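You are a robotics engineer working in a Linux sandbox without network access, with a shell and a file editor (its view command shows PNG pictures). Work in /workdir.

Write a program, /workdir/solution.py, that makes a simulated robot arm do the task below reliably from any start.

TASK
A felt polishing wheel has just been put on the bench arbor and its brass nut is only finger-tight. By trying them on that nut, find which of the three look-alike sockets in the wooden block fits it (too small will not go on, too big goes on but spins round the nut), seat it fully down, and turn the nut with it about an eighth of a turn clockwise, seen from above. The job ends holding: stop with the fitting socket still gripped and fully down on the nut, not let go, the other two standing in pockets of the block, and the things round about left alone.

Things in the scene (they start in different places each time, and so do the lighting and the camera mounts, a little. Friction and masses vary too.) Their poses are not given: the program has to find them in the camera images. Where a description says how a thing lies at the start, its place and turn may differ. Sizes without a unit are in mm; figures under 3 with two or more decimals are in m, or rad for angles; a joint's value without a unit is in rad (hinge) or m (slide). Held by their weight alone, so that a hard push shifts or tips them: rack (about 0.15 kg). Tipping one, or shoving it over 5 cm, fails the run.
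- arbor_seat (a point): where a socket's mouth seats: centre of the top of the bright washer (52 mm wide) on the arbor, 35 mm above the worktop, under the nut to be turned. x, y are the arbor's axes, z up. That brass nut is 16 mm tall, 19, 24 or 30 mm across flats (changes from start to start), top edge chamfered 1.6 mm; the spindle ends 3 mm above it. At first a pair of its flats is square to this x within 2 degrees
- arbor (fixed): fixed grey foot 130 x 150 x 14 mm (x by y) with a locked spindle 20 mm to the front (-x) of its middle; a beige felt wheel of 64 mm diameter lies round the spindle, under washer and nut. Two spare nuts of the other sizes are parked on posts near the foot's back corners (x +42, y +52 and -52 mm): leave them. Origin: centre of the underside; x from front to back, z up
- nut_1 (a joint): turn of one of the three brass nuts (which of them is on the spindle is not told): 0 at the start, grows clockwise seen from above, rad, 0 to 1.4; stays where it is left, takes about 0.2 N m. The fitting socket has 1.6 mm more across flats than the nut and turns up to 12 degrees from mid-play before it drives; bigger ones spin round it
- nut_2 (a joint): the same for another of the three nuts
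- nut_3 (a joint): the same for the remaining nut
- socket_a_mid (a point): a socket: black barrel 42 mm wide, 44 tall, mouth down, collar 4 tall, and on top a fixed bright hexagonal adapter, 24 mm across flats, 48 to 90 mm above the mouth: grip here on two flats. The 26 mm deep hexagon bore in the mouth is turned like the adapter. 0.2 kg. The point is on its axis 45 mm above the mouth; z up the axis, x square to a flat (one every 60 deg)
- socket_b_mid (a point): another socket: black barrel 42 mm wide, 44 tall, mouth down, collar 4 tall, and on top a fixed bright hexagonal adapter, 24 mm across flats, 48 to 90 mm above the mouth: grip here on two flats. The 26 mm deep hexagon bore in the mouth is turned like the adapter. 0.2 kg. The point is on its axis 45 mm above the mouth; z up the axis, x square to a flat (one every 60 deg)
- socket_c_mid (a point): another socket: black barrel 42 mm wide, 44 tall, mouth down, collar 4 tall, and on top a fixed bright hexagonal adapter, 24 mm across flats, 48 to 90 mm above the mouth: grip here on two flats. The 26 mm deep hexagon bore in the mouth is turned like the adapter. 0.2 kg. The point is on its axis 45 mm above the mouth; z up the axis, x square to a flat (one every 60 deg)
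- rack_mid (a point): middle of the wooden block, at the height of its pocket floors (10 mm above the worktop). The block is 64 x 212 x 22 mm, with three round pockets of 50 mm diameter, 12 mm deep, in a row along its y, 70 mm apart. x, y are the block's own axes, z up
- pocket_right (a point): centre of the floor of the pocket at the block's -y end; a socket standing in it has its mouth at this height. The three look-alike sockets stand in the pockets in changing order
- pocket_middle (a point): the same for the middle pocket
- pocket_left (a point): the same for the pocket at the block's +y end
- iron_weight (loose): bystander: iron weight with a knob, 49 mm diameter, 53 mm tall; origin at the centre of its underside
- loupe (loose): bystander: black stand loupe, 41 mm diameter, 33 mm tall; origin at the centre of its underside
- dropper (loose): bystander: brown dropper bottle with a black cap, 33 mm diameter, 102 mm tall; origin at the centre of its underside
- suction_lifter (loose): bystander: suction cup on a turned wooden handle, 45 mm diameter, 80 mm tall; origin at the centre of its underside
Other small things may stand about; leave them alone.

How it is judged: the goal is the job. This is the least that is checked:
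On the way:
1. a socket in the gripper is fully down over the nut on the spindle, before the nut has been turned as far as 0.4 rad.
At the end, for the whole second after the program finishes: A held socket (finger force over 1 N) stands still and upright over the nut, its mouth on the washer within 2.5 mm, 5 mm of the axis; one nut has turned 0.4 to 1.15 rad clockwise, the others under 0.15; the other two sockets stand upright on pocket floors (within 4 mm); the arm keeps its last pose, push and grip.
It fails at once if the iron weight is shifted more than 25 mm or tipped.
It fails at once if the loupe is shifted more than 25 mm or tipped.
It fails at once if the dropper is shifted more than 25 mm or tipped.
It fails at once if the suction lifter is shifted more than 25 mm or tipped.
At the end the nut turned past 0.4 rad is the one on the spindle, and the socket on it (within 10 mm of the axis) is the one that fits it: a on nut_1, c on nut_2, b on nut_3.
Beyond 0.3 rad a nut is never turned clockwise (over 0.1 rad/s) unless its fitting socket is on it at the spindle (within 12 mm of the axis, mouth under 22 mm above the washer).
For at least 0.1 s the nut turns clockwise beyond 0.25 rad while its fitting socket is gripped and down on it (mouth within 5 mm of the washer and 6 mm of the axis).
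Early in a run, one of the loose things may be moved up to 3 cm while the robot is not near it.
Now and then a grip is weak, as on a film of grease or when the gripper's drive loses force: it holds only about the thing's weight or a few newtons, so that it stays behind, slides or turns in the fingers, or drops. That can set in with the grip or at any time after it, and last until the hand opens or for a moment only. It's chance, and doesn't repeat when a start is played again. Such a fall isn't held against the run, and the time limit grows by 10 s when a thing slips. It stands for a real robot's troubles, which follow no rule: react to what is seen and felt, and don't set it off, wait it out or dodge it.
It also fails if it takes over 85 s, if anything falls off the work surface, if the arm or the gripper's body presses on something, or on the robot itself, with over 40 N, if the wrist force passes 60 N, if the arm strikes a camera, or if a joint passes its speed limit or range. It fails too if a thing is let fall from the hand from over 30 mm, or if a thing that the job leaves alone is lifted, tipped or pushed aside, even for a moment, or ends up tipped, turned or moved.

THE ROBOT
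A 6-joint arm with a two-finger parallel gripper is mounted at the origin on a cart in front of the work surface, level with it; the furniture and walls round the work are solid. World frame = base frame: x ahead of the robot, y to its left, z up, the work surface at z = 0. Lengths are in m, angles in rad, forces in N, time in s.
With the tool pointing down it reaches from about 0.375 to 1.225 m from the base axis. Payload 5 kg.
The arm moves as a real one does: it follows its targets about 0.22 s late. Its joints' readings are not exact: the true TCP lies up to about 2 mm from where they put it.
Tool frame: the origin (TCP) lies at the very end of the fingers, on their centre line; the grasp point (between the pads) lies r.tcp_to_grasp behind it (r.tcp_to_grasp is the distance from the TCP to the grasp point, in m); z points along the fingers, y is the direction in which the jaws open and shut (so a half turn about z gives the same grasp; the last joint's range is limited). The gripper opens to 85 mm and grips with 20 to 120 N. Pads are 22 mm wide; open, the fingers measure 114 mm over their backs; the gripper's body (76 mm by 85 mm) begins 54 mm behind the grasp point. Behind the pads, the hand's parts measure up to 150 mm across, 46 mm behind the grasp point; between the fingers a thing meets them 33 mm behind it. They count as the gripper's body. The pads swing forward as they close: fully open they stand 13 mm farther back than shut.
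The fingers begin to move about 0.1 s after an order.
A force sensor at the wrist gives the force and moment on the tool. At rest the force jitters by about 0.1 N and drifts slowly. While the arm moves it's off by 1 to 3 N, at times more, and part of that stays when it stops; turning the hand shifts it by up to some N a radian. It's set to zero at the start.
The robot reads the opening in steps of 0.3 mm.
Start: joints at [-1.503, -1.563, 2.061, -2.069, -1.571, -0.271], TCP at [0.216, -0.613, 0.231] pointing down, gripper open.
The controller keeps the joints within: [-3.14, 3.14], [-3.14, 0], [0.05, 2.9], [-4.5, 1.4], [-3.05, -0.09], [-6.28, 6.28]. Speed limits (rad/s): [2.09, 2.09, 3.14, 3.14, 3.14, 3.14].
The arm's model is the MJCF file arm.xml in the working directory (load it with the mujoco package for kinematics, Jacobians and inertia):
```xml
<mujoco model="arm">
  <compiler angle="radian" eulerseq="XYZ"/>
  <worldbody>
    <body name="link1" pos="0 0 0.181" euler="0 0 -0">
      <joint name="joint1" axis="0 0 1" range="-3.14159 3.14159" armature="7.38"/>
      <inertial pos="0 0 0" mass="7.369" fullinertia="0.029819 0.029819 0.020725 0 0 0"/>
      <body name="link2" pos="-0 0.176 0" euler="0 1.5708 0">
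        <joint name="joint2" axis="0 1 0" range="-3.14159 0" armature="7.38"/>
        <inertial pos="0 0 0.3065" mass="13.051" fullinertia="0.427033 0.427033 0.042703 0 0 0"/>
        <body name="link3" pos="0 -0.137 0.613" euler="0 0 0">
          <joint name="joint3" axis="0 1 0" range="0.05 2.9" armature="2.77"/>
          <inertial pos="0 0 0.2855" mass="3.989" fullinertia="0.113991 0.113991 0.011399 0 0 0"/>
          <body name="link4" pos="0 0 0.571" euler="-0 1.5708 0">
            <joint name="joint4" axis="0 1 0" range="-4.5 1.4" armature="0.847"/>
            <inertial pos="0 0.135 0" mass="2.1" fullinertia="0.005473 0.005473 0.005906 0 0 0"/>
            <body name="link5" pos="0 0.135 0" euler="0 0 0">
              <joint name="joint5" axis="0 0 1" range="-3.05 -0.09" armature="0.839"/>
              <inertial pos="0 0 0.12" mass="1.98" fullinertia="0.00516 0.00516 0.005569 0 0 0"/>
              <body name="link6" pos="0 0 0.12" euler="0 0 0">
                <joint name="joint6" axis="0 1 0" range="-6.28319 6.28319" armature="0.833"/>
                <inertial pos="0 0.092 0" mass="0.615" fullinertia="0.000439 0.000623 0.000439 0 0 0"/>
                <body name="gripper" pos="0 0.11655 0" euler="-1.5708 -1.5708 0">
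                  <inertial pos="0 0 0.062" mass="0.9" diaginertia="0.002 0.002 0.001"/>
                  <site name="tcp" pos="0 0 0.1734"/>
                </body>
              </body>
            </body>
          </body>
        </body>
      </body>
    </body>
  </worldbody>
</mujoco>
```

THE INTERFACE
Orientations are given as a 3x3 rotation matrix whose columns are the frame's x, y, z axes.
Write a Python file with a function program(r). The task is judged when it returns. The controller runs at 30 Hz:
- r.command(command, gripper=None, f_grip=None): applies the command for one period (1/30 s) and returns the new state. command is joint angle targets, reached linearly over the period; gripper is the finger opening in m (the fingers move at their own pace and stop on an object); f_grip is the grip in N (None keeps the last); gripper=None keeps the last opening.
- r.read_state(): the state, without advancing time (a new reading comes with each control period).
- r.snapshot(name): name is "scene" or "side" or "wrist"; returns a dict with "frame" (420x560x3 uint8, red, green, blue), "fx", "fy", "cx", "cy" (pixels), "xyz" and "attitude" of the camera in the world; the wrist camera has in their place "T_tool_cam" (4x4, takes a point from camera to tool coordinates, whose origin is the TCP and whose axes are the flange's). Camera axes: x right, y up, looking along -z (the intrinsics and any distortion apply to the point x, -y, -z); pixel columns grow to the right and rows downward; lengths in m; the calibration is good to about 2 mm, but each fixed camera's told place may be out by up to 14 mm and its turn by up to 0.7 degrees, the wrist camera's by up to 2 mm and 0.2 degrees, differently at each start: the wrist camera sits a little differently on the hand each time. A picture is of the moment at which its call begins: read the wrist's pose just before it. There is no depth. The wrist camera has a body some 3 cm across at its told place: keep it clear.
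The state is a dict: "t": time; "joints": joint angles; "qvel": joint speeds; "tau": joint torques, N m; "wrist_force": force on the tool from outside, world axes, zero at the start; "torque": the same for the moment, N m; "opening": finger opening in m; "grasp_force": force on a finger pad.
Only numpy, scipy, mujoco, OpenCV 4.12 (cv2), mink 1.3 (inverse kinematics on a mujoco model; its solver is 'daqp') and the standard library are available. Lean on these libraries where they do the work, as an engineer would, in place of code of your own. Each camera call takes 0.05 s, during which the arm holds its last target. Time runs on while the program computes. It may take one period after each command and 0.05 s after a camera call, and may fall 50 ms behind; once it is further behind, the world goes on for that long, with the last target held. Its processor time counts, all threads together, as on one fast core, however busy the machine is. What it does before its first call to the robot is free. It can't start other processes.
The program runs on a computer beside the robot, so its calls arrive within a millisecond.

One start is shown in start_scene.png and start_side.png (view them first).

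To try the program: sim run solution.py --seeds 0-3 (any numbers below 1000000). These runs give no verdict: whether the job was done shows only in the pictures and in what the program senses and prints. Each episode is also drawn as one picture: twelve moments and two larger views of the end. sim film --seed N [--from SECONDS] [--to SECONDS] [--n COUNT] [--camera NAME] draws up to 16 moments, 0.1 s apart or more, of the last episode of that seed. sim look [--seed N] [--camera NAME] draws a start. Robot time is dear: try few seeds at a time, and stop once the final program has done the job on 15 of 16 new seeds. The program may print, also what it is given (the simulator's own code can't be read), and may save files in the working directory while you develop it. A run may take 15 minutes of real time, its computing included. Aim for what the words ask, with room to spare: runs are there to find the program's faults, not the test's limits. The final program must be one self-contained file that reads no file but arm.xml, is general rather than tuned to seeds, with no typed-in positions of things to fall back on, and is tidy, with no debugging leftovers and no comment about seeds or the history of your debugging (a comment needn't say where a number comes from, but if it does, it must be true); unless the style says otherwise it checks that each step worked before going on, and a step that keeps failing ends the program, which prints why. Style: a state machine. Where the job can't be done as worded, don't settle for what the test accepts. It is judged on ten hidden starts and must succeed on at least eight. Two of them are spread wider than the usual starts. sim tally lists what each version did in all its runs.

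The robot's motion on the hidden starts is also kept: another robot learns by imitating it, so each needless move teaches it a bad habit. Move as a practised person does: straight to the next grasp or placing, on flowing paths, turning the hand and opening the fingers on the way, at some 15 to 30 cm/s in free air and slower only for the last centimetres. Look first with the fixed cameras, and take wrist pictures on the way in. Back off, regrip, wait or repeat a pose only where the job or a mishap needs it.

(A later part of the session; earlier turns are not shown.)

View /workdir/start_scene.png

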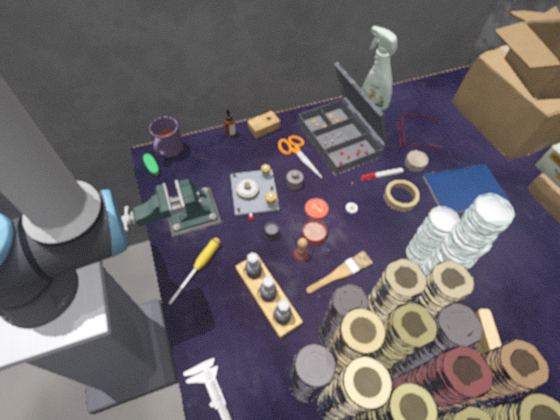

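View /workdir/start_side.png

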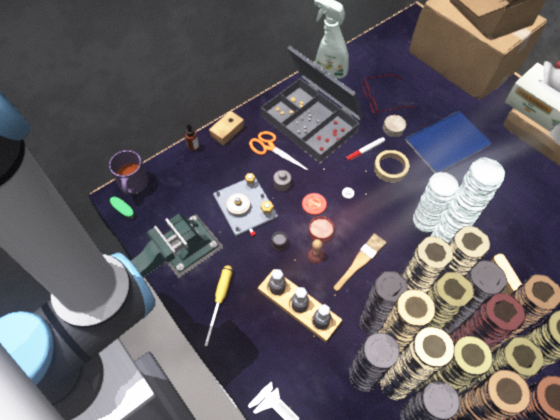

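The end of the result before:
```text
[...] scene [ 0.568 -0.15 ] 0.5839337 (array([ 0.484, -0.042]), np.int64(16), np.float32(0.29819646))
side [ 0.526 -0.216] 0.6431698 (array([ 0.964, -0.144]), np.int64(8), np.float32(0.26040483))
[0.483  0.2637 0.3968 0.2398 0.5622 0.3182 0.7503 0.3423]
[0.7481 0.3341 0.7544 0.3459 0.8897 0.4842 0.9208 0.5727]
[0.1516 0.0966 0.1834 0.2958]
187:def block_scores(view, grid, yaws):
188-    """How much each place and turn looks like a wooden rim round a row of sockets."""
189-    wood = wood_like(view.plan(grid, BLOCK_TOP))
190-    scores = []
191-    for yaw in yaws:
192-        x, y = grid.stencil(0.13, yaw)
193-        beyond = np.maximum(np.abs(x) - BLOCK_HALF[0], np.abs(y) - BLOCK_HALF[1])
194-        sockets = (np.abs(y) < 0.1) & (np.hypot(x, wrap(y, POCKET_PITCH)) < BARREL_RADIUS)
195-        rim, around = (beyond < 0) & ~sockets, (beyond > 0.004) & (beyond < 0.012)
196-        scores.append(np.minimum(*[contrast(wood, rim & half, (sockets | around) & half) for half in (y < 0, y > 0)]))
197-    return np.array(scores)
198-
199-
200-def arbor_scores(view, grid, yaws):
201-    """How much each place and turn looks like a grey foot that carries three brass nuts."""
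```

```bash
cd /workdir; sed -n '/^# -* the arm/,$p' solution.py; awk 'length>120{print FILENAME": "FNR}' solution.py; python -m pyflakes solution.py 2>&1 | head -3
```

```bash
cd /workdir; sed -n '1,/^# -* the arm/p' solution.py
```

```text
# ---------------------------------------------------------------------------- the arm

PERIOD = 1 / 30


def hand_axes(yaw, lean):
    return turn_z(yaw) @ turn_y(lean)


@dataclass
class Stroke:
    """A smooth change of pose that speeds up, cruises and slows down. Strokes may overlap."""
    change: np.ndarray
    start: float
    duration: float

    def done(self, time):
        rise = min(0.45, self.duration / 2)
        t = np.clip(time - self.start, 0, self.duration)

        def covered_by(t):
            return t - rise / 2 if t > rise else (t - rise / np.pi * np.sin(np.pi * t / rise)) / 2

        whole = self.duration - rise
        return covered_by(t) / whole if t < self.duration / 2 else 1 - covered_by(self.duration - t) / whole


class Arm:
    """Drives the hand through poses (x, y, z, yaw, lean) and keeps its latest readings."""

    def __init__(self, robot):
        self.robot = robot
        model = mujoco.MjModel.from_xml_path("arm.xml")
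        self.planned, self.measured = mink.Configuration(model), mink.Configuration(model)
        self.task = mink.FrameTask("tcp", "site", position_cost=1.0, orientation_cost=1.0)
        self.opening, self.grip = None, None
        self.clock, self.strokes = 0.0, []
        self.wrenches = deque(maxlen=60)
        self.read(robot.read_state())
        self.planned.update(self.state["joints"])
        self.base = self.pose.copy()

    def read(self, state):
        self.state = state
        self.measured.update(state["joints"])
        tcp = self.measured.get_transform_frame_to_world("tcp", "site")
        self.position, self.axes = tcp.translation().copy(), tcp.rotation().as_matrix() @ POINTING_DOWN
        self.pose = np.array([*self.position, np.arctan2(-self.axes[0, 1], self.axes[1, 1]),
                              np.arctan2(-self.axes[2, 0], self.axes[2, 2])])
        self.wrenches.append(np.concatenate([state["wrist_force"], state["torque"]]))

    def wrench(self, count):
        """Force and moment on the tool, averaged over the last few readings."""
        return np.mean(list(self.wrenches)[-count:], axis=0)

    @property
    def target(self):
        return self.base + sum(stroke.change * stroke.done(self.clock) for stroke in self.strokes)

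    @property
    def goal(self):
        return self.base + sum(stroke.change for stroke in self.strokes)

    @property
    def time_left(self):
        return max([stroke.start + stroke.duration - self.clock for stroke in self.strokes], default=0.0)

    def head_for(self, xy=None, z=None, yaw=None, lean=None, speed=0.28, delay=0.0, least=0.4):
        """Add a stroke that brings the given coordinates of the goal to new values. Returns its duration."""
        goal = self.goal
        wanted = [*((None, None) if xy is None else xy), z, yaw, lean]
        change = np.array([0.0 if value is None else value - now for value, now in zip(wanted, goal)])
        cruise = max(np.linalg.norm(change[:3]) / speed, np.abs(change[3:]).max() / 1.4)
        duration = max(least, cruise + min(0.45, max(cruise, np.sqrt(0.3 * cruise))))
        self.strokes.append(Stroke(change, self.clock + delay, duration))
        return duration

    def step(self, velocity=0.0):
        """One control period along the strokes, with an extra velocity laid over them."""
        self.clock += PERIOD
        self.base = self.base + np.asarray(velocity) * PERIOD
        for stroke in self.strokes:
            if self.clock >= stroke.start + stroke.duration:
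                self.base = self.base + stroke.change
        self.strokes = [stroke for stroke in self.strokes if self.clock < stroke.start + stroke.duration]
        target = self.target
        self.task.set_target(mink.SE3.from_rotation_and_translation(
            mink.SO3.from_matrix(hand_axes(*target[3:]) @ POINTING_DOWN), target[:3]))
        for _ in range(2):
            self.planned.integrate_inplace(mink.solve_ik(self.planned, [self.task], 1.0, "daqp", 1e-8), 1.0)
        self.read(self.robot.command(self.planned.q, self.opening, self.grip))

    def run(self, seconds):
        for _ in range(round(seconds / PERIOD)):
            self.step()

    def run_until(self, reached, patience=0.6):
        """Go on until reached() holds, or until the strokes have been over for a while."""
        while not reached():
            if not self.strokes:
                patience -= PERIOD
                if patience < 0:
                    return False
            self.step()
        return True

    def halt(self):
        self.base, self.strokes = self.target, []

    def look(self):
        """A wrist picture as a view in the hand's frame and as a view in the world."""
        view = View.wrist(self.robot.snapshot("wrist"), self.state["opening"])
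        return view, view.moved(self.position, self.axes)


# ---------------------------------------------------------------------------- the job

OPEN, GRIP_FORCE = 0.045, 40.0
GRIP_HEIGHT = 0.0525      # TCP above a socket's mouth: the fingertips just clear its collar
CARRY_HEIGHT = 0.118      # a carried socket's mouth passes over the other sockets and the bystanders
FINGER_CLEARANCE = 0.025  # fingertips above an adapter that they pass over
HOVER = 0.003             # a brisk descent ends this far above the expected contact
CREEP = 0.012             # m/s, while feeling for a contact
TOUCH = 4.0               # this much upward force is a contact
LIGHT_PUSH, FIRM_PUSH = 3.0, 7.0
SEATED = 0.002            # a mouth this close to the washer is fully down
MOMENT_DRIFT = 0.12       # N m a radian that the sensor may drift as the hand turns
DRIVE_MOMENT = 0.10       # N m: more than a spinning socket's rubbing, less than the nut takes
FREE_TURN = 0.50          # a socket that turns this far without driving is too big
NUT_TURN = np.pi / 4
NUT_TOP = WASHER_TOP + NUT_HEIGHT


class Failure(Exception):
    """A step keeps failing."""


class Slip(Exception):
    """The socket has moved in the fingers or left them."""


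class Job:
    """The state machine: each state is a method that does one step and returns the next state."""

    def __init__(self, robot):
        self.robot, self.arm = robot, Arm(robot)
        self.arm.grip = GRIP_FORCE
        self.setbacks = Counter()
        self.block = None         # rough (x, y, yaw)
        self.pockets = None       # centres of the pocket floors, in the order of trying
        self.sockets = None       # (x, y, z, yaw) of each socket where it last stood
        self.nut = None           # (x, y, z, yaw) of the nut's underside
        self.nut_size = None
        self.heading = None       # the hand's yaw on the nut, with the camera leading the way there
        self.current = 0          # which socket is being tried
        self.verdicts = []        # why each socket tried so far was put back
        self.held = None          # pose of the held socket in the hand's frame
        self.held_is_seen = False
        self.gripped = None       # that pose, and the opening, as they were when the fingers shut
        self.grip_opening = None
        self.height_error = 0.0   # of the wrist camera's heights
        self.after_grip = self.carry
        self.tare = np.zeros(6)
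        self.turned = 0.0         # how far the nut has been driven

    def run(self):
        state = self.survey
        while state is not None:
            try:
                state = state()
            except Slip as slip:
                self.setback("keeping hold of the socket", slip, limit=6)
                state = self.recover

    def say(self, text):
        print(f"{self.arm.state['t']:5.1f} s  {text}")

    def setback(self, step, reason, limit=3):
        self.setbacks[step] += 1
        self.say(f"{step}: {reason}")
        if self.setbacks[step] > limit:
            raise Failure(f"{step} keeps failing: {reason}")

    # ------------------------------------------------------------------ the socket in the hand

    @property
    def mouth(self):
        """Where the held socket's mouth is."""
        return self.arm.position + self.arm.axes @ self.held[:3] - [0, 0, self.height_error]

    def hand_for(self, mouth, yaw):
        """Where the TCP must be for the held socket to stand upright with its mouth at a point."""
        return np.array(mouth) + [0, 0, self.height_error] - hand_axes(yaw, self.upright_lean()) @ self.held[:3]

    def upright_lean(self):
        return -self.held[4] if abs(self.held[4]) > 0.012 else 0.0

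    def hand_yaw(self, hexagon_yaw, near):
        """The yaw closest to near at which the pads are square to a hexagon's flats."""
        return near + wrap(hexagon_yaw + np.pi / 2 - near, FLAT)

    def socket_in_hand(self):
        return self.arm.state["opening"] > ADAPTER_FLATS - 0.005

    def grip_is_sound(self):
        state = self.arm.state
        return (state["grasp_force"] > GRIP_FORCE / 2 and abs(state["opening"] - self.grip_opening) < 0.001
                and abs(self.held[2] - self.gripped[2]) < 0.0025 and abs(self.held[4] - self.gripped[4]) < 0.03)

    def carry_until(self, reached):
        self.arm.run_until(lambda: reached() or not self.socket_in_hand())
        if not self.socket_in_hand():
            raise Slip("the fingers have shut on nothing")

    def look_at_held(self):
        """Update the held socket's pose from a wrist picture. Returns the picture as a view of the world."""
        in_hand, in_world = self.arm.look()
        held = locate_held(in_hand, self.held)
        self.held_is_seen = held is not None
        if self.held_is_seen:
            self.held = held
        elif self.arm.state["grasp_force"] < 0.3:
            raise Slip("the socket is neither seen nor felt between the fingers")
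        in_world.block(placed(BARREL, self.held) @ self.arm.axes.T + self.arm.position)
        return in_world

    # ------------------------------------------------------------------ contact

    def load(self, count=1):
        return self.arm.wrench(count) - self.tare

    def comply(self, push, slack):
        """A velocity that keeps up a downward push and gives way to sideways forces over slack."""
        force = self.load(3)[:3]
        sideways = force[:2] * max(0.0, 1 - slack / max(np.hypot(*force[:2]), 1e-6))
        return np.clip([*(3e-4 * sideways), 1.5e-4 * (force[2] - push), 0, 0], -0.003, 0.003)

    def feel_down(self, surface):
        """Creep down until something bears the socket, or until the fingers would pass its collar."""
        arm = self.arm
        while arm.position[2] > surface + GRIP_HEIGHT - 0.010:
            if not self.socket_in_hand():
                raise Slip("the fingers have shut on nothing")
            arm.step(self.comply(0, 2.0) * [1, 1, 0, 0, 0] - [0, 0, CREEP, 0, 0])
            rubbing = min(0.6 * np.hypot(*self.load(3)[:2]), TOUCH)
            if self.load()[2] > TOUCH + rubbing:
                break
        self.stop_on_contact()

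    def stop_on_contact(self):
        """The targets run ahead of the arm, so take them back to where it is."""
        self.arm.halt()
        self.arm.base[2] = self.arm.position[2] + 0.0002
        self.arm.step()

    def press(self, seconds, search):
        """Bear on the nut, with a twist and a small spiral if search. True if the socket starts to go on."""
        arm, start, offset = self.arm, self.arm.position[2], np.zeros(5)
        steps = round(seconds / PERIOD)
        for share in np.arange(1, steps + 1) / steps:
            radius, angle = 0.002 * np.sin(np.pi * share) * search, 6 * np.pi * share
            previous, offset = offset, np.array([radius * np.cos(angle), radius * np.sin(angle), 0,
                                                 0.1 * np.sin(4 * np.pi * share) * search, 0])
            arm.step(self.comply(8.0, 5.0 if search else 1.5) + (offset - previous) / PERIOD)
            if arm.position[2] < start - 0.0003 and self.load(2)[2] < TOUCH / 2:
                return True
        return False

    # ------------------------------------------------------------------ states

    def survey(self):
        """Place the block and the arbor roughly with the fixed cameras."""
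        views = [View.fixed(self.robot.snapshot(name)) for name in ("scene", "side")]
        block, block_score = find_on_bench(views, block_scores)
        arbor, arbor_score = find_on_bench(views, arbor_scores)
        if block_score < 0.3 or arbor_score < 0.4:
            self.setback("the survey", "the block or the arbor is not to be seen")
            return self.survey
        self.block = block
        self.nut = np.array([*placed(np.array([*SPINDLE, WASHER_TOP]), [*arbor[:2], 0, arbor[2]]), arbor[2]])
        self.lay_out_pockets([*block[:2], 0, block[2]])
        way = self.nut[:2] - block[:2]
        self.heading = self.hand_yaw(arbor[2], np.arctan2(way[1], way[0]))
        return self.approach

    def lay_out_pockets(self, block):
        pockets = placed(np.array([[0, side * POCKET_PITCH, POCKET_FLOOR] for side in (-1, 0, 1)]), block)
        self.pockets = sorted(pockets, key=lambda pocket: np.linalg.norm(pocket - self.nut[:3]))

    def approach(self):
        """Go to the pocket nearest the arbor, and place the block and its sockets on the way in."""
        arm, first = self.arm, self.pockets[0][:2]
        arm.opening = OPEN
        duration = arm.head_for(xy=first)
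        arm.head_for(yaw=self.heading, least=duration - 0.4)
        arm.run_until(lambda: np.linalg.norm(arm.position[:2] - first) < 0.10)
        while (block := locate_block(view := arm.look()[1], self.block)) is None:
            self.setback("finding the block", "its outline is not to be seen")
            arm.run(0.15)
        self.lay_out_pockets(block)
        found = [locate_socket(view, pocket, 0.004) for pocket in self.pockets]
        self.sockets = [np.array([*pocket, self.heading - np.pi / 2]) if socket is None else socket
                        for pocket, socket in zip(self.pockets, found)]
        return self.reach

    def reach(self):
        """Bring the open fingers round the current socket's adapter, checking its pose on the way down."""
        arm, socket = self.arm, self.sockets[self.current]
        over = socket[2] + SOCKET_HEIGHT + FINGER_CLEARANCE
        yaw = self.hand_yaw(socket[3], arm.goal[3] if self.on_nut(socket) else self.heading)
        if arm.goal[2] > over + 0.03:
            arm.head_for(xy=socket[:2], yaw=yaw, lean=0.0)
            arm.head_for(z=socket[2] + GRIP_HEIGHT, speed=0.22, delay=max(arm.time_left - 0.65, 0.0))
        elif np.linalg.norm(arm.goal[:2] - socket[:2]) > 0.015:
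            arm.head_for(z=over)
            arm.head_for(xy=socket[:2], yaw=yaw, lean=0.0, delay=arm.time_left - 0.25)
            arm.head_for(z=socket[2] + GRIP_HEIGHT, speed=0.22, delay=arm.time_left - 0.27)
        arm.run_until(lambda: np.linalg.norm(arm.position[:2] - socket[:2]) < 0.02 and arm.position[2] < over + 0.06)
        seen = locate_socket(arm.look()[1], socket, 0.005)
        if seen is None:
            arm.halt()
            self.setback("reaching for a socket", "it is not where it should be")
            return self.search
        self.sockets[self.current] = seen
        arm.head_for(xy=seen[:2], yaw=self.hand_yaw(seen[3], yaw), lean=0.0)
        arm.head_for(z=socket[2] + GRIP_HEIGHT, speed=0.15)
        arm.run_until(lambda: not arm.strokes and np.linalg.norm(arm.position - arm.goal[:3]) < 0.006)
        return self.grip

    def on_nut(self, socket):
        return np.linalg.norm(socket[:2] - self.nut[:2]) < 0.01

    def grip(self):
        """Shut the fingers and check that they hold two flats."""
        arm = self.arm
        arm.opening, self.tare = 0.0, arm.wrench(2)
        arm.run_until(lambda: arm.state["grasp_force"] > GRIP_FORCE / 2, patience=0.8)
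        arm.run(0.1)
        nominal = np.array([0, 0, -GRIP_HEIGHT, FLAT / 2, 0])
        held = locate_held(arm.look()[0], nominal)
        self.grip_opening = arm.state["opening"]
        if held is None or abs(self.grip_opening - ADAPTER_FLATS) > 0.002 or arm.state["grasp_force"] < GRIP_FORCE / 2:
            self.setback("gripping", f"{1000 * self.grip_opening:.1f} mm at {arm.state['grasp_force']:.0f} N")
            self.release()
            return self.reach
        self.held = self.gripped = held
        if np.linalg.norm(self.mouth - self.pockets[self.current]) < 0.007:
            self.height_error += self.mouth[2] - POCKET_FLOOR
        return self.after_grip

    def release(self):
        self.arm.opening = OPEN
        self.arm.run_until(lambda: self.arm.state["opening"] > ADAPTER_FLATS + 0.010)

    def lift_towards(self, place, yaw):
        """Lift the socket, check that it has come along, and set off for a place."""
        arm, start = self.arm, self.mouth[2]
        self.note_standing(start)
        arm.head_for(z=self.hand_for([0, 0, CARRY_HEIGHT], yaw)[2])
        self.carry_until(lambda: self.mouth[2] > start + 0.006 or not self.grip_is_sound())
        self.look_at_held()
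        if not (self.held_is_seen and self.grip_is_sound()):
            raise Slip("the socket slides as it is lifted")
        arm.head_for(xy=self.hand_for([*place[:2], 0], yaw)[:2], yaw=yaw, delay=max(arm.time_left - 0.42, 0.0))

    def carry(self):
        """Take the socket to the nut, placing the nut as the camera passes over it."""
        arm = self.arm
        self.lift_towards(self.nut, self.heading)
        self.carry_until(lambda: np.linalg.norm(self.mouth[:2] - self.nut[:2]) < 0.095)
        view = self.look_at_held()
        if np.linalg.norm(self.mouth[:2] - self.nut[:2]) > 0.04:
            self.sight_nut(view)
        return self.find_nut if self.nut_size is None else self.seat

    def sight_nut(self, view):
        found = locate_nut(view, [*self.nut[:2], WASHER_TOP + self.height_error])
        if found is None:
            return
        pose, size = found
        if size != self.nut_size:
            self.say(f"the nut is {1000 * size:.0f} mm across flats")
        self.nut, self.nut_size = np.array([*pose[:2], WASHER_TOP, pose[3]]), size
        self.heading = self.hand_yaw(pose[3], self.heading)

    def find_nut(self):
        """Look for the nut again, from straight above and standing still."""
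        self.setback("finding the nut", "its outline is not to be seen")
        back = 0.06 + 0.01 * self.setbacks["finding the nut"]
        self.arm.head_for(xy=self.nut[:2] - back * turn_z(self.heading)[:2, 0])
        self.carry_until(lambda: False)
        self.sight_nut(self.look_at_held())
        return self.find_nut if self.nut_size is None else self.seat

    def swoop(self, place, height, yaw, overlap):
        """Head for the point just above height at a place, starting down before the travel is over."""
        arm = self.arm
        *xy, z = self.hand_for([*place[:2], height + HOVER], yaw)
        if np.linalg.norm(xy - arm.goal[:2]) > 0.0002 or abs(yaw - arm.goal[3]) > 0.002:
            arm.head_for(xy=xy, yaw=yaw, lean=self.upright_lean())
        self.carry_until(lambda: arm.time_left < overlap)
        arm.head_for(z=z, speed=0.2)

    def set_down(self, place, height, surface):
        """Finish a descent at a place, feeling for what bears the socket between height and surface."""
        arm = self.arm
        *xy, z = self.hand_for([*place[:2], height + HOVER], arm.goal[3])
        arm.head_for(xy=xy, z=z, lean=self.upright_lean(), least=0.3)
        self.tare = arm.wrench(10)
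        self.carry_until(lambda: not arm.strokes or self.load()[2] > 2 * TOUCH)
        if self.load()[2] > 2 * TOUCH:
            self.stop_on_contact()
        else:
            self.tare = arm.wrench(4)
            self.feel_down(surface)
        self.look_at_held()

    def seat(self):
        """Lower the socket over the nut, and judge by its height whether it has gone on."""
        self.swoop(self.nut, NUT_TOP, self.heading, overlap=0.27)
        self.carry_until(lambda: np.linalg.norm(self.mouth[:2] - self.nut[:2]) < 0.006 or self.mouth[2] < 0.10)
        # A picture taken at full speed smears, so the nut's place is refined from this slower one.
        self.nut[:2] = refine_nut(self.look_at_held(), self.nut + [0, 0, self.height_error, 0], self.nut_size)[:2]
        self.set_down(self.nut, NUT_TOP, WASHER_TOP)
        should_go_on = self.verdicts.count("too small") >= NUT_SIZES.index(self.nut_size)
        for _ in range(5):
            if self.mouth[2] < WASHER_TOP + SEATED:
                break
            going_on = (self.press(0.4, search=False) or self.mouth[2] < NUT_TOP - 0.004
                        or (should_go_on and self.press(2.5, search=True)))
            if going_on:
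                self.feel_down(WASHER_TOP)
            self.look_at_held()
            if not going_on:
                break
        gap = self.mouth[2] - WASHER_TOP
        self.say(f"socket {self.current + 1} stops {1000 * gap:.1f} mm above the washer")
        if gap > NUT_HEIGHT / 2:
            self.reject("too small")
        else:
            self.after_grip = self.turn
        return self.after_grip if self.grip_is_sound() else self.regrip

    def reject(self, verdict):
        self.say(f"socket {self.current + 1} is {verdict}")
        self.verdicts.append(verdict)
        self.after_grip = self.put_back

    def turn(self):
        """Turn clockwise, counting the turn only while the nut's resistance is felt."""
        arm, rate, idle, driven = self.arm, 0.0, 0.0, 0.0
        while (left := NUT_TURN - self.turned - (arm.pose[3] - arm.target[3])) > 0.005:
            rate = min(rate + 2.0 * PERIOD, 0.6, np.sqrt(3.0 * left))
            before = arm.pose[3]
            arm.step(self.comply(FIRM_PUSH if driven > 0.15 else LIGHT_PUSH, 4.0) - [0, 0, 0, rate, 0])
            if not self.grip_is_sound():
                self.setback("turning", "the grip gives way")
                return self.regrip
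            turn = before - arm.pose[3]
            if self.load(4)[5] > DRIVE_MOMENT - MOMENT_DRIFT * max(driven - 0.1, 0.0):
                driven += turn
                self.turned += turn
            else:
                idle += turn
            if idle > FREE_TURN:
                if self.turned > 0.3:
                    self.setback("turning", "the nut's resistance is no longer felt")
                    return self.regrip
                self.turned = 0.0
                self.reject("too big")
                return self.put_back
        self.turned += arm.pose[3] - arm.target[3]
        self.say(f"socket {self.current + 1} drives the nut at {self.load(8)[5]:.2f} N m after {idle:.2f} rad of play")
        return self.hold

    def hold(self):
        """Come to rest, and check that the socket is still firmly held and fully down."""
        for _ in range(round(0.6 / PERIOD)):
            self.arm.step(self.comply(FIRM_PUSH, 4.0))
        self.look_at_held()
        gap = self.mouth[2] - WASHER_TOP
        if not self.grip_is_sound():
            self.setback("holding", "the grip gives way")
            self.after_grip = self.hold
            return self.regrip
        if gap > SEATED:
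            self.setback("holding", "the socket is not fully down")
            self.feel_down(WASHER_TOP)
            return self.hold
        self.say(f"done: nut turned about {self.turned:.2f} rad, mouth {1000 * gap:.1f} mm above the washer, "
                 f"{1000 * np.linalg.norm(self.mouth[:2] - self.nut[:2]):.1f} mm off the axis, "
                 f"grip {self.arm.state['grasp_force']:.0f} N")
        return None

    def put_back(self):
        """Stand the socket in its pocket, turning the hand for the next socket on the way."""
        pocket = self.pockets[self.current]
        yaw = self.hand_yaw(self.sockets[(self.current + 1) % 3][3], self.heading)
        self.lift_towards(pocket, yaw)
        self.swoop(pocket, POCKET_FLOOR, yaw, overlap=0.48)
        self.carry_until(lambda: self.mouth[2] < POCKET_FLOOR + 0.075)
        self.look_at_held()
        self.set_down(pocket, POCKET_FLOOR, POCKET_FLOOR)
        if self.mouth[2] > POCKET_FLOOR + 0.005:
            self.setback("putting a socket back", "it stops above the pocket's floor")
            return self.put_back if self.grip_is_sound() else self.regrip
        self.note_standing(POCKET_FLOOR)
        self.release()
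        return self.next_socket

    def next_socket(self):
        if len(self.verdicts) >= 6:
            raise Failure("no socket fits, though each was tried twice")
        self.current, self.after_grip = (self.current + 1) % 3, self.carry
        return self.reach

    def note_standing(self, height):
        self.sockets[self.current] = np.array([*self.mouth[:2], height, self.arm.pose[3] + np.pi / 2])

    def regrip(self):
        """Let go of the socket, which stands on something, and take hold of it afresh."""
        self.say("regripping")
        self.arm.halt()
        self.note_standing(self.mouth[2])
        self.release()
        return self.reach

    def recover(self):
        """After a slip: set the socket down if it is still between the fingers, or else go after it."""
        arm, stand = self.arm, self.sockets[self.current]
        arm.halt()
        arm.base[2] = min(arm.base[2], arm.position[2] + 0.015)
        arm.run(0.3)
        above_stand = np.linalg.norm(arm.position[:2] - stand[:2]) < 0.01
        held = locate_held(arm.look()[0], self.held)
        if not self.socket_in_hand() or (held is None and arm.state["grasp_force"] < 0.3):
            self.release()
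            return self.reach if above_stand else self.search
        if held is not None:
            self.held = held
        if not above_stand:
            return self.put_back if self.after_grip == self.put_back else self.seat
        if self.mouth[2] > stand[2] + 0.001:
            self.set_down(stand, min(stand[2], self.mouth[2] - HOVER), stand[2])
        return self.regrip

    def search(self):
        """Look from above for the current socket, standing in its pocket, on the nut or on the worktop."""
        arm, spot = self.arm, self.arm.position[:2].copy()
        arm.head_for(z=0.25, lean=0.0)
        arm.head_for(xy=spot - 0.05 * turn_z(arm.goal[3])[:2, 0], delay=max(arm.time_left - 0.4, 0.0))
        arm.run_until(lambda: False, patience=0.3)
        view = arm.look()[1]
        others = [socket for index, socket in enumerate(self.sockets) if index != self.current]
        for socket in others:
            view.block(placed(np.vstack(SOCKET), socket))
        pocket = self.pockets[self.current]
        seen = locate_stray(view, [pocket, self.nut[:3], [*self.nut[:2], NUT_TOP]], spot)
        if seen is None:
            raise Failure("the socket is lost or has fallen over")
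        self.say(f"the socket stands at {np.round(seen[:3], 3)}")
        self.sockets[self.current] = seen
        if self.after_grip == self.put_back and np.linalg.norm(seen[:3] - pocket) < 0.006:
            return self.next_socket
        return self.reach


def program(r):
    try:
        Job(r).run()
    except Failure as failure:
        print(f"giving up: {failure}")
solution.py:16:1: 'scipy.spatial.transform.Rotation' imported but unused
solution.py:791:9: local variable 'arm' is assigned to but never used
```

```text
"""Find the socket that fits the arbor nut by trying them, seat it and give the nut an eighth of a turn.

The fixed cameras place the block and the arbor roughly. Wrist pictures taken on the way in place
the sockets, the nut and the socket in the hand by fitting their outlines. Height at contact tells
whether a socket has gone on, and the moment about its axis tells whether it drives the nut.
Lengths are in m, angles in rad, forces in N.
"""
from collections import Counter, deque
from dataclasses import dataclass

import cv2
import mink
import mujoco
import numpy as np
from scipy.ndimage import maximum_filter
from scipy.spatial.transform import Rotation

cv2.setNumThreads(1)

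# The things.
FLAT = np.pi / 3                  # a hexagon repeats after this turn
BLOCK_HALF, BLOCK_TOP = (0.032, 0.106), 0.022
POCKET_PITCH, POCKET_FLOOR = 0.070, 0.010
FOOT_HALF, FOOT_TOP = (0.065, 0.075), 0.014
SPINDLE, POSTS = (-0.020, 0.0), ((0.042, 0.052), (0.042, -0.052))
WASHER_TOP, NUT_HEIGHT, NUT_CHAMFER = 0.035, 0.016, 0.0016
NUT_SIZES = (0.019, 0.024, 0.030)
BARREL_RADIUS, COLLAR_RADIUS, ADAPTER_FLATS, SOCKET_HEIGHT = 0.021, 0.0144, 0.024, 0.090
BENCH = ((0.28, 1.0), (-0.48, 0.45))   # the part of the worktop that is searched, in x and y


# ---------------------------------------------------------------------------- geometry

def wrap(angle, period=2 * np.pi):
    return (angle + period / 2) % period - period / 2


def turn_z(angle):
    c, s = np.cos(angle), np.sin(angle)
    return np.array([[c, -s, 0.0], [s, c, 0.0], [0.0, 0.0, 1.0]])


def turn_y(angle):
    c, s = np.cos(angle), np.sin(angle)
    return np.array([[c, 0.0, s], [0.0, 1.0, 0.0], [-s, 0.0, c]])


def ring(radius, z, corners=32):
    angle = (np.arange(corners) + 0.5) * 2 * np.pi / corners
    return np.column_stack([radius * np.cos(angle), radius * np.sin(angle), np.full(corners, z)])


def hexagon(flats, z):
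    """Corners of a hexagon with a flat square to x."""
    return ring(flats / np.sqrt(3), z, 6)


def box(xs, ys, zs):
    return np.array([[x, y, z] for x in xs for y in ys for z in zs])


def placed(points, pose):
    """Points of a thing at (x, y, z, yaw[, lean]): turned about z, then leant about y."""
    turn = turn_y(pose[4]) @ turn_z(pose[3]) if len(pose) > 4 else turn_z(pose[3])
    return points @ turn.T + pose[:3]


def nut_shape(size):
    return np.vstack([hexagon(size, 0.0), hexagon(size, NUT_HEIGHT - NUT_CHAMFER),
                      hexagon(size - 2 * NUT_CHAMFER, NUT_HEIGHT)])


def gripper_shape(opening):
    """Boxes round the pads, links and palm, in the hand's frame (origin at the TCP, z up the wrist)."""
    tip = 0.013 * (opening / 0.085) ** 2
    parts = [box((-0.03, 0.012), (-0.04, 0.04), (0.075, 0.09))]
    for side in (-1, 1):
        parts.append(box((-0.011, 0.011), side * (opening / 2 + np.array([0, 0.007])), (tip, tip + 0.04)))
        parts.append(box((-0.018, 0.018), (side * (opening / 2 + 0.003), side * 0.08), (tip + 0.032, 0.08)))
    return parts


POINTING_DOWN = np.diag([1.0, -1.0, -1.0])   # the tool's axes in the hand's frame
CAP = np.vstack([hexagon(ADAPTER_FLATS, SOCKET_HEIGHT - 0.0015), hexagon(ADAPTER_FLATS - 0.003, SOCKET_HEIGHT)])
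ADAPTER = np.vstack([hexagon(ADAPTER_FLATS, 0.048), CAP])
COLLAR = ring(COLLAR_RADIUS, 0.048)
BARREL = np.vstack([ring(BARREL_RADIUS - 0.0007, 0.0), ring(BARREL_RADIUS, 0.0007), ring(BARREL_RADIUS, 0.043)])
SOCKET = [CAP, ADAPTER, COLLAR, BARREL]
BLOCK = box((-BLOCK_HALF[0], BLOCK_HALF[0]), (-BLOCK_HALF[1], BLOCK_HALF[1]), (0.0, BLOCK_TOP))


# ---------------------------------------------------------------------------- vision

class View:
    """A picture with the pose of its camera, and the outlines of what is known to block its sight."""

    def __init__(self, shot, origin, axes):
        self.shot, self.origin, self.axes = shot, np.asarray(origin), np.asarray(axes)
        self.frame, self.blinds = shot["frame"], []

    @classmethod
    def fixed(cls, shot):
        return cls(shot, shot["xyz"], shot["attitude"])

    @classmethod
    def wrist(cls, shot, opening):
        """A wrist picture, in the hand's frame."""
        mount = POINTING_DOWN @ np.asarray(shot["T_tool_cam"])[:3]
        view = cls(shot, mount[:, 3], mount[:, :3])
        for part in gripper_shape(opening):
            view.block(part)
        return view

    def moved(self, position, axes):
        """The same view, given the pose of the frame it is in."""
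        view = View(self.shot, position + axes @ self.origin, axes @ self.axes)
        view.blinds = list(self.blinds)
        return view

    def block(self, points):
        pixels = self.project(points)
        self.blinds.append(pixels[hull(pixels)])

    def project(self, points):
        p = (points - self.origin) @ self.axes
        depth = np.maximum(-p[..., 2], 1e-3)
        return np.stack([self.shot["cx"] + self.shot["fx"] * p[..., 0] / depth,
                         self.shot["cy"] - self.shot["fy"] * p[..., 1] / depth], axis=-1)

    def colours(self, pixels):
        """Red, green and blue at a 2-d array of pixel positions; black outside the picture."""
        return cv2.remap(self.frame, pixels.astype(np.float32), None, cv2.INTER_LINEAR).astype(np.float32)

    def plan(self, grid, z):
        """The picture as a map of the level plane at height z."""
        return self.colours(self.project(np.dstack([grid.x, grid.y, np.full_like(grid.x, z)])))


class Grid:
    def __init__(self, x_range, y_range, cell):
        self.cell = cell
        self.x, self.y = np.meshgrid(np.arange(*x_range, cell), np.arange(*y_range, cell))

    @classmethod
    def around(cls, centre, half, cell):
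        return cls((centre[0] - half, centre[0] + half), (centre[1] - half, centre[1] + half), cell)

    def stencil(self, half, yaw):
        """Coordinates of a kernel's cells in the axes of a thing turned by yaw."""
        n = int(np.ceil(half / self.cell))
        u, v = np.meshgrid(*[np.arange(-n, n + 1) * self.cell] * 2)
        return u * np.cos(yaw) + v * np.sin(yaw), v * np.cos(yaw) - u * np.sin(yaw)

    def peak(self, scores, near=None, radius=np.inf):
        """Best of scores[..., row, column] within radius of near: its place, leading index and score."""
        if near is not None:
            scores = np.where(np.hypot(self.x - near[0], self.y - near[1]) <= radius, scores, -np.inf)
        index = np.unravel_index(np.argmax(scores), scores.shape)
        return np.array([self.x[index[-2:]], self.y[index[-2:]]]), index[0], scores[index]


def ramp(value, low, high):
    return np.clip((value - low) / (high - low), 0, 1)


def wood_like(rgb):
    r, g, b = np.moveaxis(rgb, -1, 0)
    return ramp((r - b) / (r + 30), 0.05, 0.15) * ramp((g - b) / (g + 30), 0.0, 0.08) * ramp(r, 60, 110)


def brass_like(rgb):
    r, g, b = np.moveaxis(rgb, -1, 0)
    return ramp((np.minimum(r, g) - b) / (g + 30), 0.09, 0.22) * ramp(r, 50, 85)


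def grey_like(rgb):
    r, g, b = np.moveaxis(rgb, -1, 0)
    return ramp(g, 55, 95) * ramp(np.abs(r - b) / (g + 30), 0.33, 0.17)


def contrast(feature, inside, outside):
    """At each cell, the mean of a feature over one mask less its mean over another."""
    kernel = inside / inside.sum() - outside / outside.sum()
    return cv2.filter2D(feature, -1, kernel.astype(np.float32), borderType=cv2.BORDER_CONSTANT)


def block_scores(view, grid, yaws):
    """How much each place and turn looks like a wooden rim round a row of sockets."""
    wood = wood_like(view.plan(grid, BLOCK_TOP))
    scores = []
    for yaw in yaws:
        x, y = grid.stencil(0.13, yaw)
        beyond = np.maximum(np.abs(x) - BLOCK_HALF[0], np.abs(y) - BLOCK_HALF[1])
        sockets = (np.abs(y) < 0.1) & (np.hypot(x, wrap(y, POCKET_PITCH)) < BARREL_RADIUS)
        rim, around = (beyond < 0) & ~sockets, (beyond > 0.004) & (beyond < 0.012)
        scores.append(np.minimum(*[contrast(wood, rim & half, (sockets | around) & half) for half in (y < 0, y > 0)]))
    return np.array(scores)


def arbor_scores(view, grid, yaws):
    """How much each place and turn looks like a grey foot that carries three brass nuts."""
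    grey = grey_like(view.plan(grid, FOOT_TOP))
    brass = cv2.dilate(brass_like(view.plan(grid, WASHER_TOP + NUT_HEIGHT / 2)), np.ones((3, 3)))
    brass = cv2.blur(brass, (3, 3))
    rows, columns = np.indices(brass.shape, dtype=np.float32)
    scores = []
    for yaw in yaws:
        x, y = grid.stencil(0.12, yaw)
        beyond = np.maximum(np.abs(x) - FOOT_HALF[0], np.abs(y) - FOOT_HALF[1])
        foot = contrast(grey, (beyond < 0) & (beyond > -0.02), (beyond > 0.005) & (beyond < 0.02))
        shifts = (np.array([SPINDLE, *POSTS]) @ turn_z(yaw)[:2, :2].T / grid.cell).astype(np.float32)
        nuts = np.mean([cv2.remap(brass, columns + u, rows + v, cv2.INTER_LINEAR) for u, v in shifts], axis=0)
        scores.append(foot * (0.6 + 0.4 * nuts))
    return np.array(scores)


def find_on_bench(views, scorer):
    """Rough (x, y, yaw) on which the fixed cameras agree, and its score."""
    grid = Grid(*BENCH, 0.006)
    yaws = np.radians(np.arange(-60, 61, 7.5))
    maps = [scorer(view, grid, yaws) for view in views]
    agreed = np.mean([maximum_filter(scores, (1, 7, 7)) for scores in maps], axis=0)
    place, turn, score = grid.peak(agreed)
    places = [grid.peak(scores[turn], place, 0.045)[0] for scores in maps]
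    return np.array([*np.mean(places, axis=0), yaws[turn]]), score


def covered(pixels, outline, margin):
    """Which pixels lie inside a convex outline grown by margin."""
    edges = np.roll(outline, -1, axis=0) - outline
    normals = np.column_stack([edges[:, 1], -edges[:, 0]]) / np.maximum(np.hypot(*edges.T), 1e-9)[:, None]
    return np.all(pixels @ normals.T - np.sum(outline * normals, axis=1) < margin, axis=1)


def hull(pixels):
    return cv2.convexHull(pixels.astype(np.float32), returnPoints=False)[:, 0]


def silhouette(view, parts, pose):
    """Samples along the visible outline of convex parts, each of which hides those after it.

    Returns the samples in the thing's own frame and the outline's outward normals in the picture.
    """
    blinds, samples, normals = list(view.blinds), [], []
    for part in parts:
        pixels = view.project(placed(part, pose))
        first = hull(pixels)
        second = np.roll(first, -1)
        edges = pixels[second] - pixels[first]
        lengths = np.maximum(np.hypot(*edges.T), 1e-9)
        ends = np.cumsum(lengths)
        along = np.linspace(0, ends[-1], int(np.clip(ends[-1] / 2, 24, 160)), endpoint=False)
        edge = np.searchsorted(ends, along, side="right")
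        share = (1 - (ends[edge] - along) / lengths[edge])[:, None]
        points = part[first[edge]] * (1 - share) + part[second[edge]] * share
        spots = view.project(placed(points, pose))
        seen = np.all((spots > 4) & (spots < np.array(view.frame.shape[1::-1]) - 5), axis=1)
        for blind in blinds:
            seen &= ~covered(spots, blind, 2.0)
        samples.append(points[seen])
        normals.append((np.column_stack([edges[:, 1], -edges[:, 0]]) / lengths[:, None])[edge][seen])
        blinds.append(pixels[first])
    return np.vstack(samples), np.vstack(normals)


def any_edge(step):
    """Strength of a step in colour, with a change of hue counting for more than one of brightness."""
    return np.hypot(step.mean(axis=-1), 1.2 * (step[..., 0] - step[..., 2]))


def brass_edge(step):
    """Strength of a step from yellow to grey."""
    return np.maximum(step[..., 2] - step[..., :2].mean(axis=-1), 0)


def wood_edge(step):
    """Strength of a step from wood to the dark worktop."""
    return np.maximum(-step[..., 0], 0)


def edge_profiles(view, spots, normals, reach, edge):
    """Offsets along the normals, and the edge strength at each of them for each spot."""
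    offsets = np.arange(-reach - 1.5, reach + 1.6, 0.5)
    rgb = view.colours(spots[:, None] + offsets[:, None] * normals[:, None])
    return offsets[1:-1], edge(rgb[:, 2:] - rgb[:, :-2])


def outline_scores(view, outlines, normals):
    """How much edge lies under each of many copies of an outline."""
    spots, across = view.project(outlines[:, ::2]), 1.5 * normals[::2]
    return np.sqrt(any_edge(view.colours(spots + across) - view.colours(spots - across))).mean(axis=1)


def fit_outline(view, parts, guess, spread, edge, reaches=(5, 3, 2, 2)):
    """Move a pose until the parts' outline lies on the picture's edges.

    spread says how far each number of the pose may be from the guess. Returns the pose and the
    share of the visible outline that then has an edge under it.
    """
    guess, spread = np.array(guess, float), np.array(spread, float)
    pose, support = guess.copy(), 0.0
    for reach in reaches:
        samples, normals = silhouette(view, parts, pose)
        if len(samples) < 20:
            return guess, 0.0
        spots = view.project(placed(samples, pose))
        offsets, strength = edge_profiles(view, spots, normals, reach, edge)
        best = 2 + np.argmax((strength / (1 + 0.5 * (offsets / reach) ** 2))[:, 2:-2], axis=1)
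        window = best[:, None] + np.arange(-2, 3)
        peak = np.take_along_axis(strength, window, axis=1) ** 2 + 1e-6
        gap = np.sum(peak * offsets[window], axis=1) / peak.sum(axis=1)
        trust = ramp(np.sqrt(peak[:, 2]), 4, 20)
        slopes = np.column_stack([np.sum((view.project(placed(samples, pose + nudge)) - spots) * normals, axis=1)
                                  for nudge in 1e-5 * np.eye(len(pose))]) / 1e-5
        step = np.zeros(len(pose))
        for scale in (reach, reach / 2, reach / 4, reach / 4):
            weight = trust / (1 + ((gap - slopes @ step) / scale) ** 2)
            step = np.linalg.solve(slopes.T * weight @ slopes + np.diag(spread ** -2),
                                   slopes.T @ (weight * gap) + (guess - pose) / spread ** 2)
        pose += step
        support = np.mean((np.abs(gap - slopes @ step) < 0.9) & (trust > 0.3))
    return pose, support


def best_turn(view, parts, pose, edge):
    """The turn of a hexagonal thing that puts most edge under its outline."""
    trials = []
    for yaw in np.arange(0, FLAT, FLAT / 10):
        turned = np.array([*pose[:3], yaw])
        samples, normals = silhouette(view, parts, turned)
        if len(samples) >= 20:
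            _, strength = edge_profiles(view, view.project(placed(samples, turned)), normals, 0.5, edge)
            trials.append((np.sqrt(strength.max(axis=1)).mean(), yaw))
    return max(trials, default=(0.0, 0.0))[1]


def locate_block(view, rough):
    """Pose of the block from a wrist picture, or None."""
    grid = Grid.around(rough, 0.17, 0.004)
    yaws = rough[2] + np.radians([-8, -4, 0, 4, 8])
    place, turn, _ = grid.peak(block_scores(view, grid, yaws), rough, 0.04)
    pose, support = fit_outline(view, [BLOCK], [*place, 0, yaws[turn]], [0.02, 0.02, 1e-5, 0.2],
                                wood_edge, reaches=(8, 5, 3, 2))
    return pose if support > 0.45 else None


def locate_socket(view, rough, radius):
    """Pose of the mouth of a socket standing within radius of rough, or None."""
    pose, support = fit_socket(view, rough, radius)
    return pose if support > 0.55 else None


def fit_socket(view, rough, radius):
    samples, normals = silhouette(view, [ADAPTER, BARREL], [*rough[:3], 0])
    if len(samples) < 40:
        return None, 0.0
    steps = np.arange(-radius, radius + 1e-6, 0.001)
    places = np.array([[rough[0] + x, rough[1] + y, rough[2]] for x in steps for y in steps])
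    place = places[np.argmax(outline_scores(view, places[:, None] + samples, normals))]
    pose = np.array([*place, 0.0])
    for _ in range(2):
        pose[3] = best_turn(view, [CAP], pose, any_edge)
        pose, support = fit_outline(view, SOCKET, pose, [0.01, 0.01, 1e-5, 0.3], any_edge, reaches=(3, 2))
    return pose, support


def locate_stray(view, stands, spot):
    """Pose of a socket standing at one of some stands or on the worktop round a spot, or None."""
    grid = Grid.around(spot, 0.12, 0.002)
    places = np.column_stack([grid.x.ravel(), grid.y.ravel(), np.zeros(grid.x.size)])
    samples, normals = silhouette(view, [ADAPTER, BARREL], [*view.origin[:2], 0, 0])
    if len(samples) >= 40:
        scores = outline_scores(view, places[:, None] + samples[::2], normals[::2]).reshape(grid.x.shape)
        peaks = np.where(scores == maximum_filter(scores, 9), scores, 0).ravel()
        stands = [*stands, *places[np.argsort(peaks)[-8:]]]
    pose, support = max((fit_socket(view, stand, 0.005) for stand in stands), key=lambda fit: fit[1])
    return pose if support > 0.7 else None


def locate_nut(view, rough):
    """Pose of the underside of the nut near a rough point, and its size across flats, or None."""
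    grid = Grid.around(rough, 0.07, 0.001)
    brass = brass_like(view.plan(grid, rough[2] + 0.75 * NUT_HEIGHT))
    radius = np.hypot(*grid.stencil(0.026, 0.0))
    scores = [contrast(brass, (radius > 0.007) & (radius < size / 2),
                       (radius < 0.004) | ((radius > 0.62 * size) & (radius < 0.023))) for size in NUT_SIZES]
    place, _, score = grid.peak(np.array(scores), rough, 0.04)
    if score < 0.2:
        return None
    fits = []
    for size in NUT_SIZES:
        parts, centre = [nut_shape(size)], [*place, rough[2]]
        guess = [*centre, best_turn(view, parts, centre, brass_edge)]
        fits.append((*fit_outline(view, parts, guess, [0.01, 0.01, 1e-5, 0.3], brass_edge, (3, 2, 2)), size))
    (_, second, _), (pose, support, size) = sorted(fits, key=lambda fit: fit[1])[1:]
    return (pose, size) if support > max(0.45, 1.4 * second) else None


def refine_nut(view, nut, size):
    """The nut's pose from as much of it as shows past the held socket; unchanged if that is too little."""
    pose, support = fit_outline(view, [nut_shape(size)], nut, [0.003, 0.003, 1e-5, 1e-3], brass_edge)
    return pose if support > 0.6 and np.linalg.norm(pose[:2] - nut[:2]) < 0.0035 else nut


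def locate_held(view, last):
    """Pose of the socket between the fingers in the hand's frame, or None. It may have slid or swung."""
    spread = [0.003, 0.003, 0.003, 1e-3, 0.03]
    fits = [fit_outline(view, SOCKET, last, spread, any_edge, (3, 2, 2))]
    pose, support = fits[0]
    if support < 0.6 or np.linalg.norm(pose[:3] - last[:3]) > 0.0012 or abs(pose[4] - last[4]) > 0.005:
        pivot = np.array([0.0, 0.0, 0.012])
        trials = []
        for z in np.arange(-0.088, -0.044, 0.004):
            samples, normals = silhouette(view, SOCKET, [0, last[1], z, last[3], 0])
            poses = [[*(pivot + turn_y(lean) @ [x, last[1], z + dz - pivot[2]]), last[3], lean]
                     for lean in np.arange(-0.2, 0.21, 0.05) for x in (-0.002, 0, 0.002) for dz in (-0.001, 0.001)]
            scores = outline_scores(view, np.array([placed(samples, pose) for pose in poses]), normals)
            trials.append((scores.max(), poses[np.argmax(scores)]))
        fits += [fit_outline(view, SOCKET, pose, spread, any_edge, (3, 2, 2)) for _, pose in sorted(trials)[-3:]]
    pose, support = max(fits, key=lambda fit: fit[1])
    return pose if support > 0.55 else None


# ---------------------------------------------------------------------------- the arm
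```

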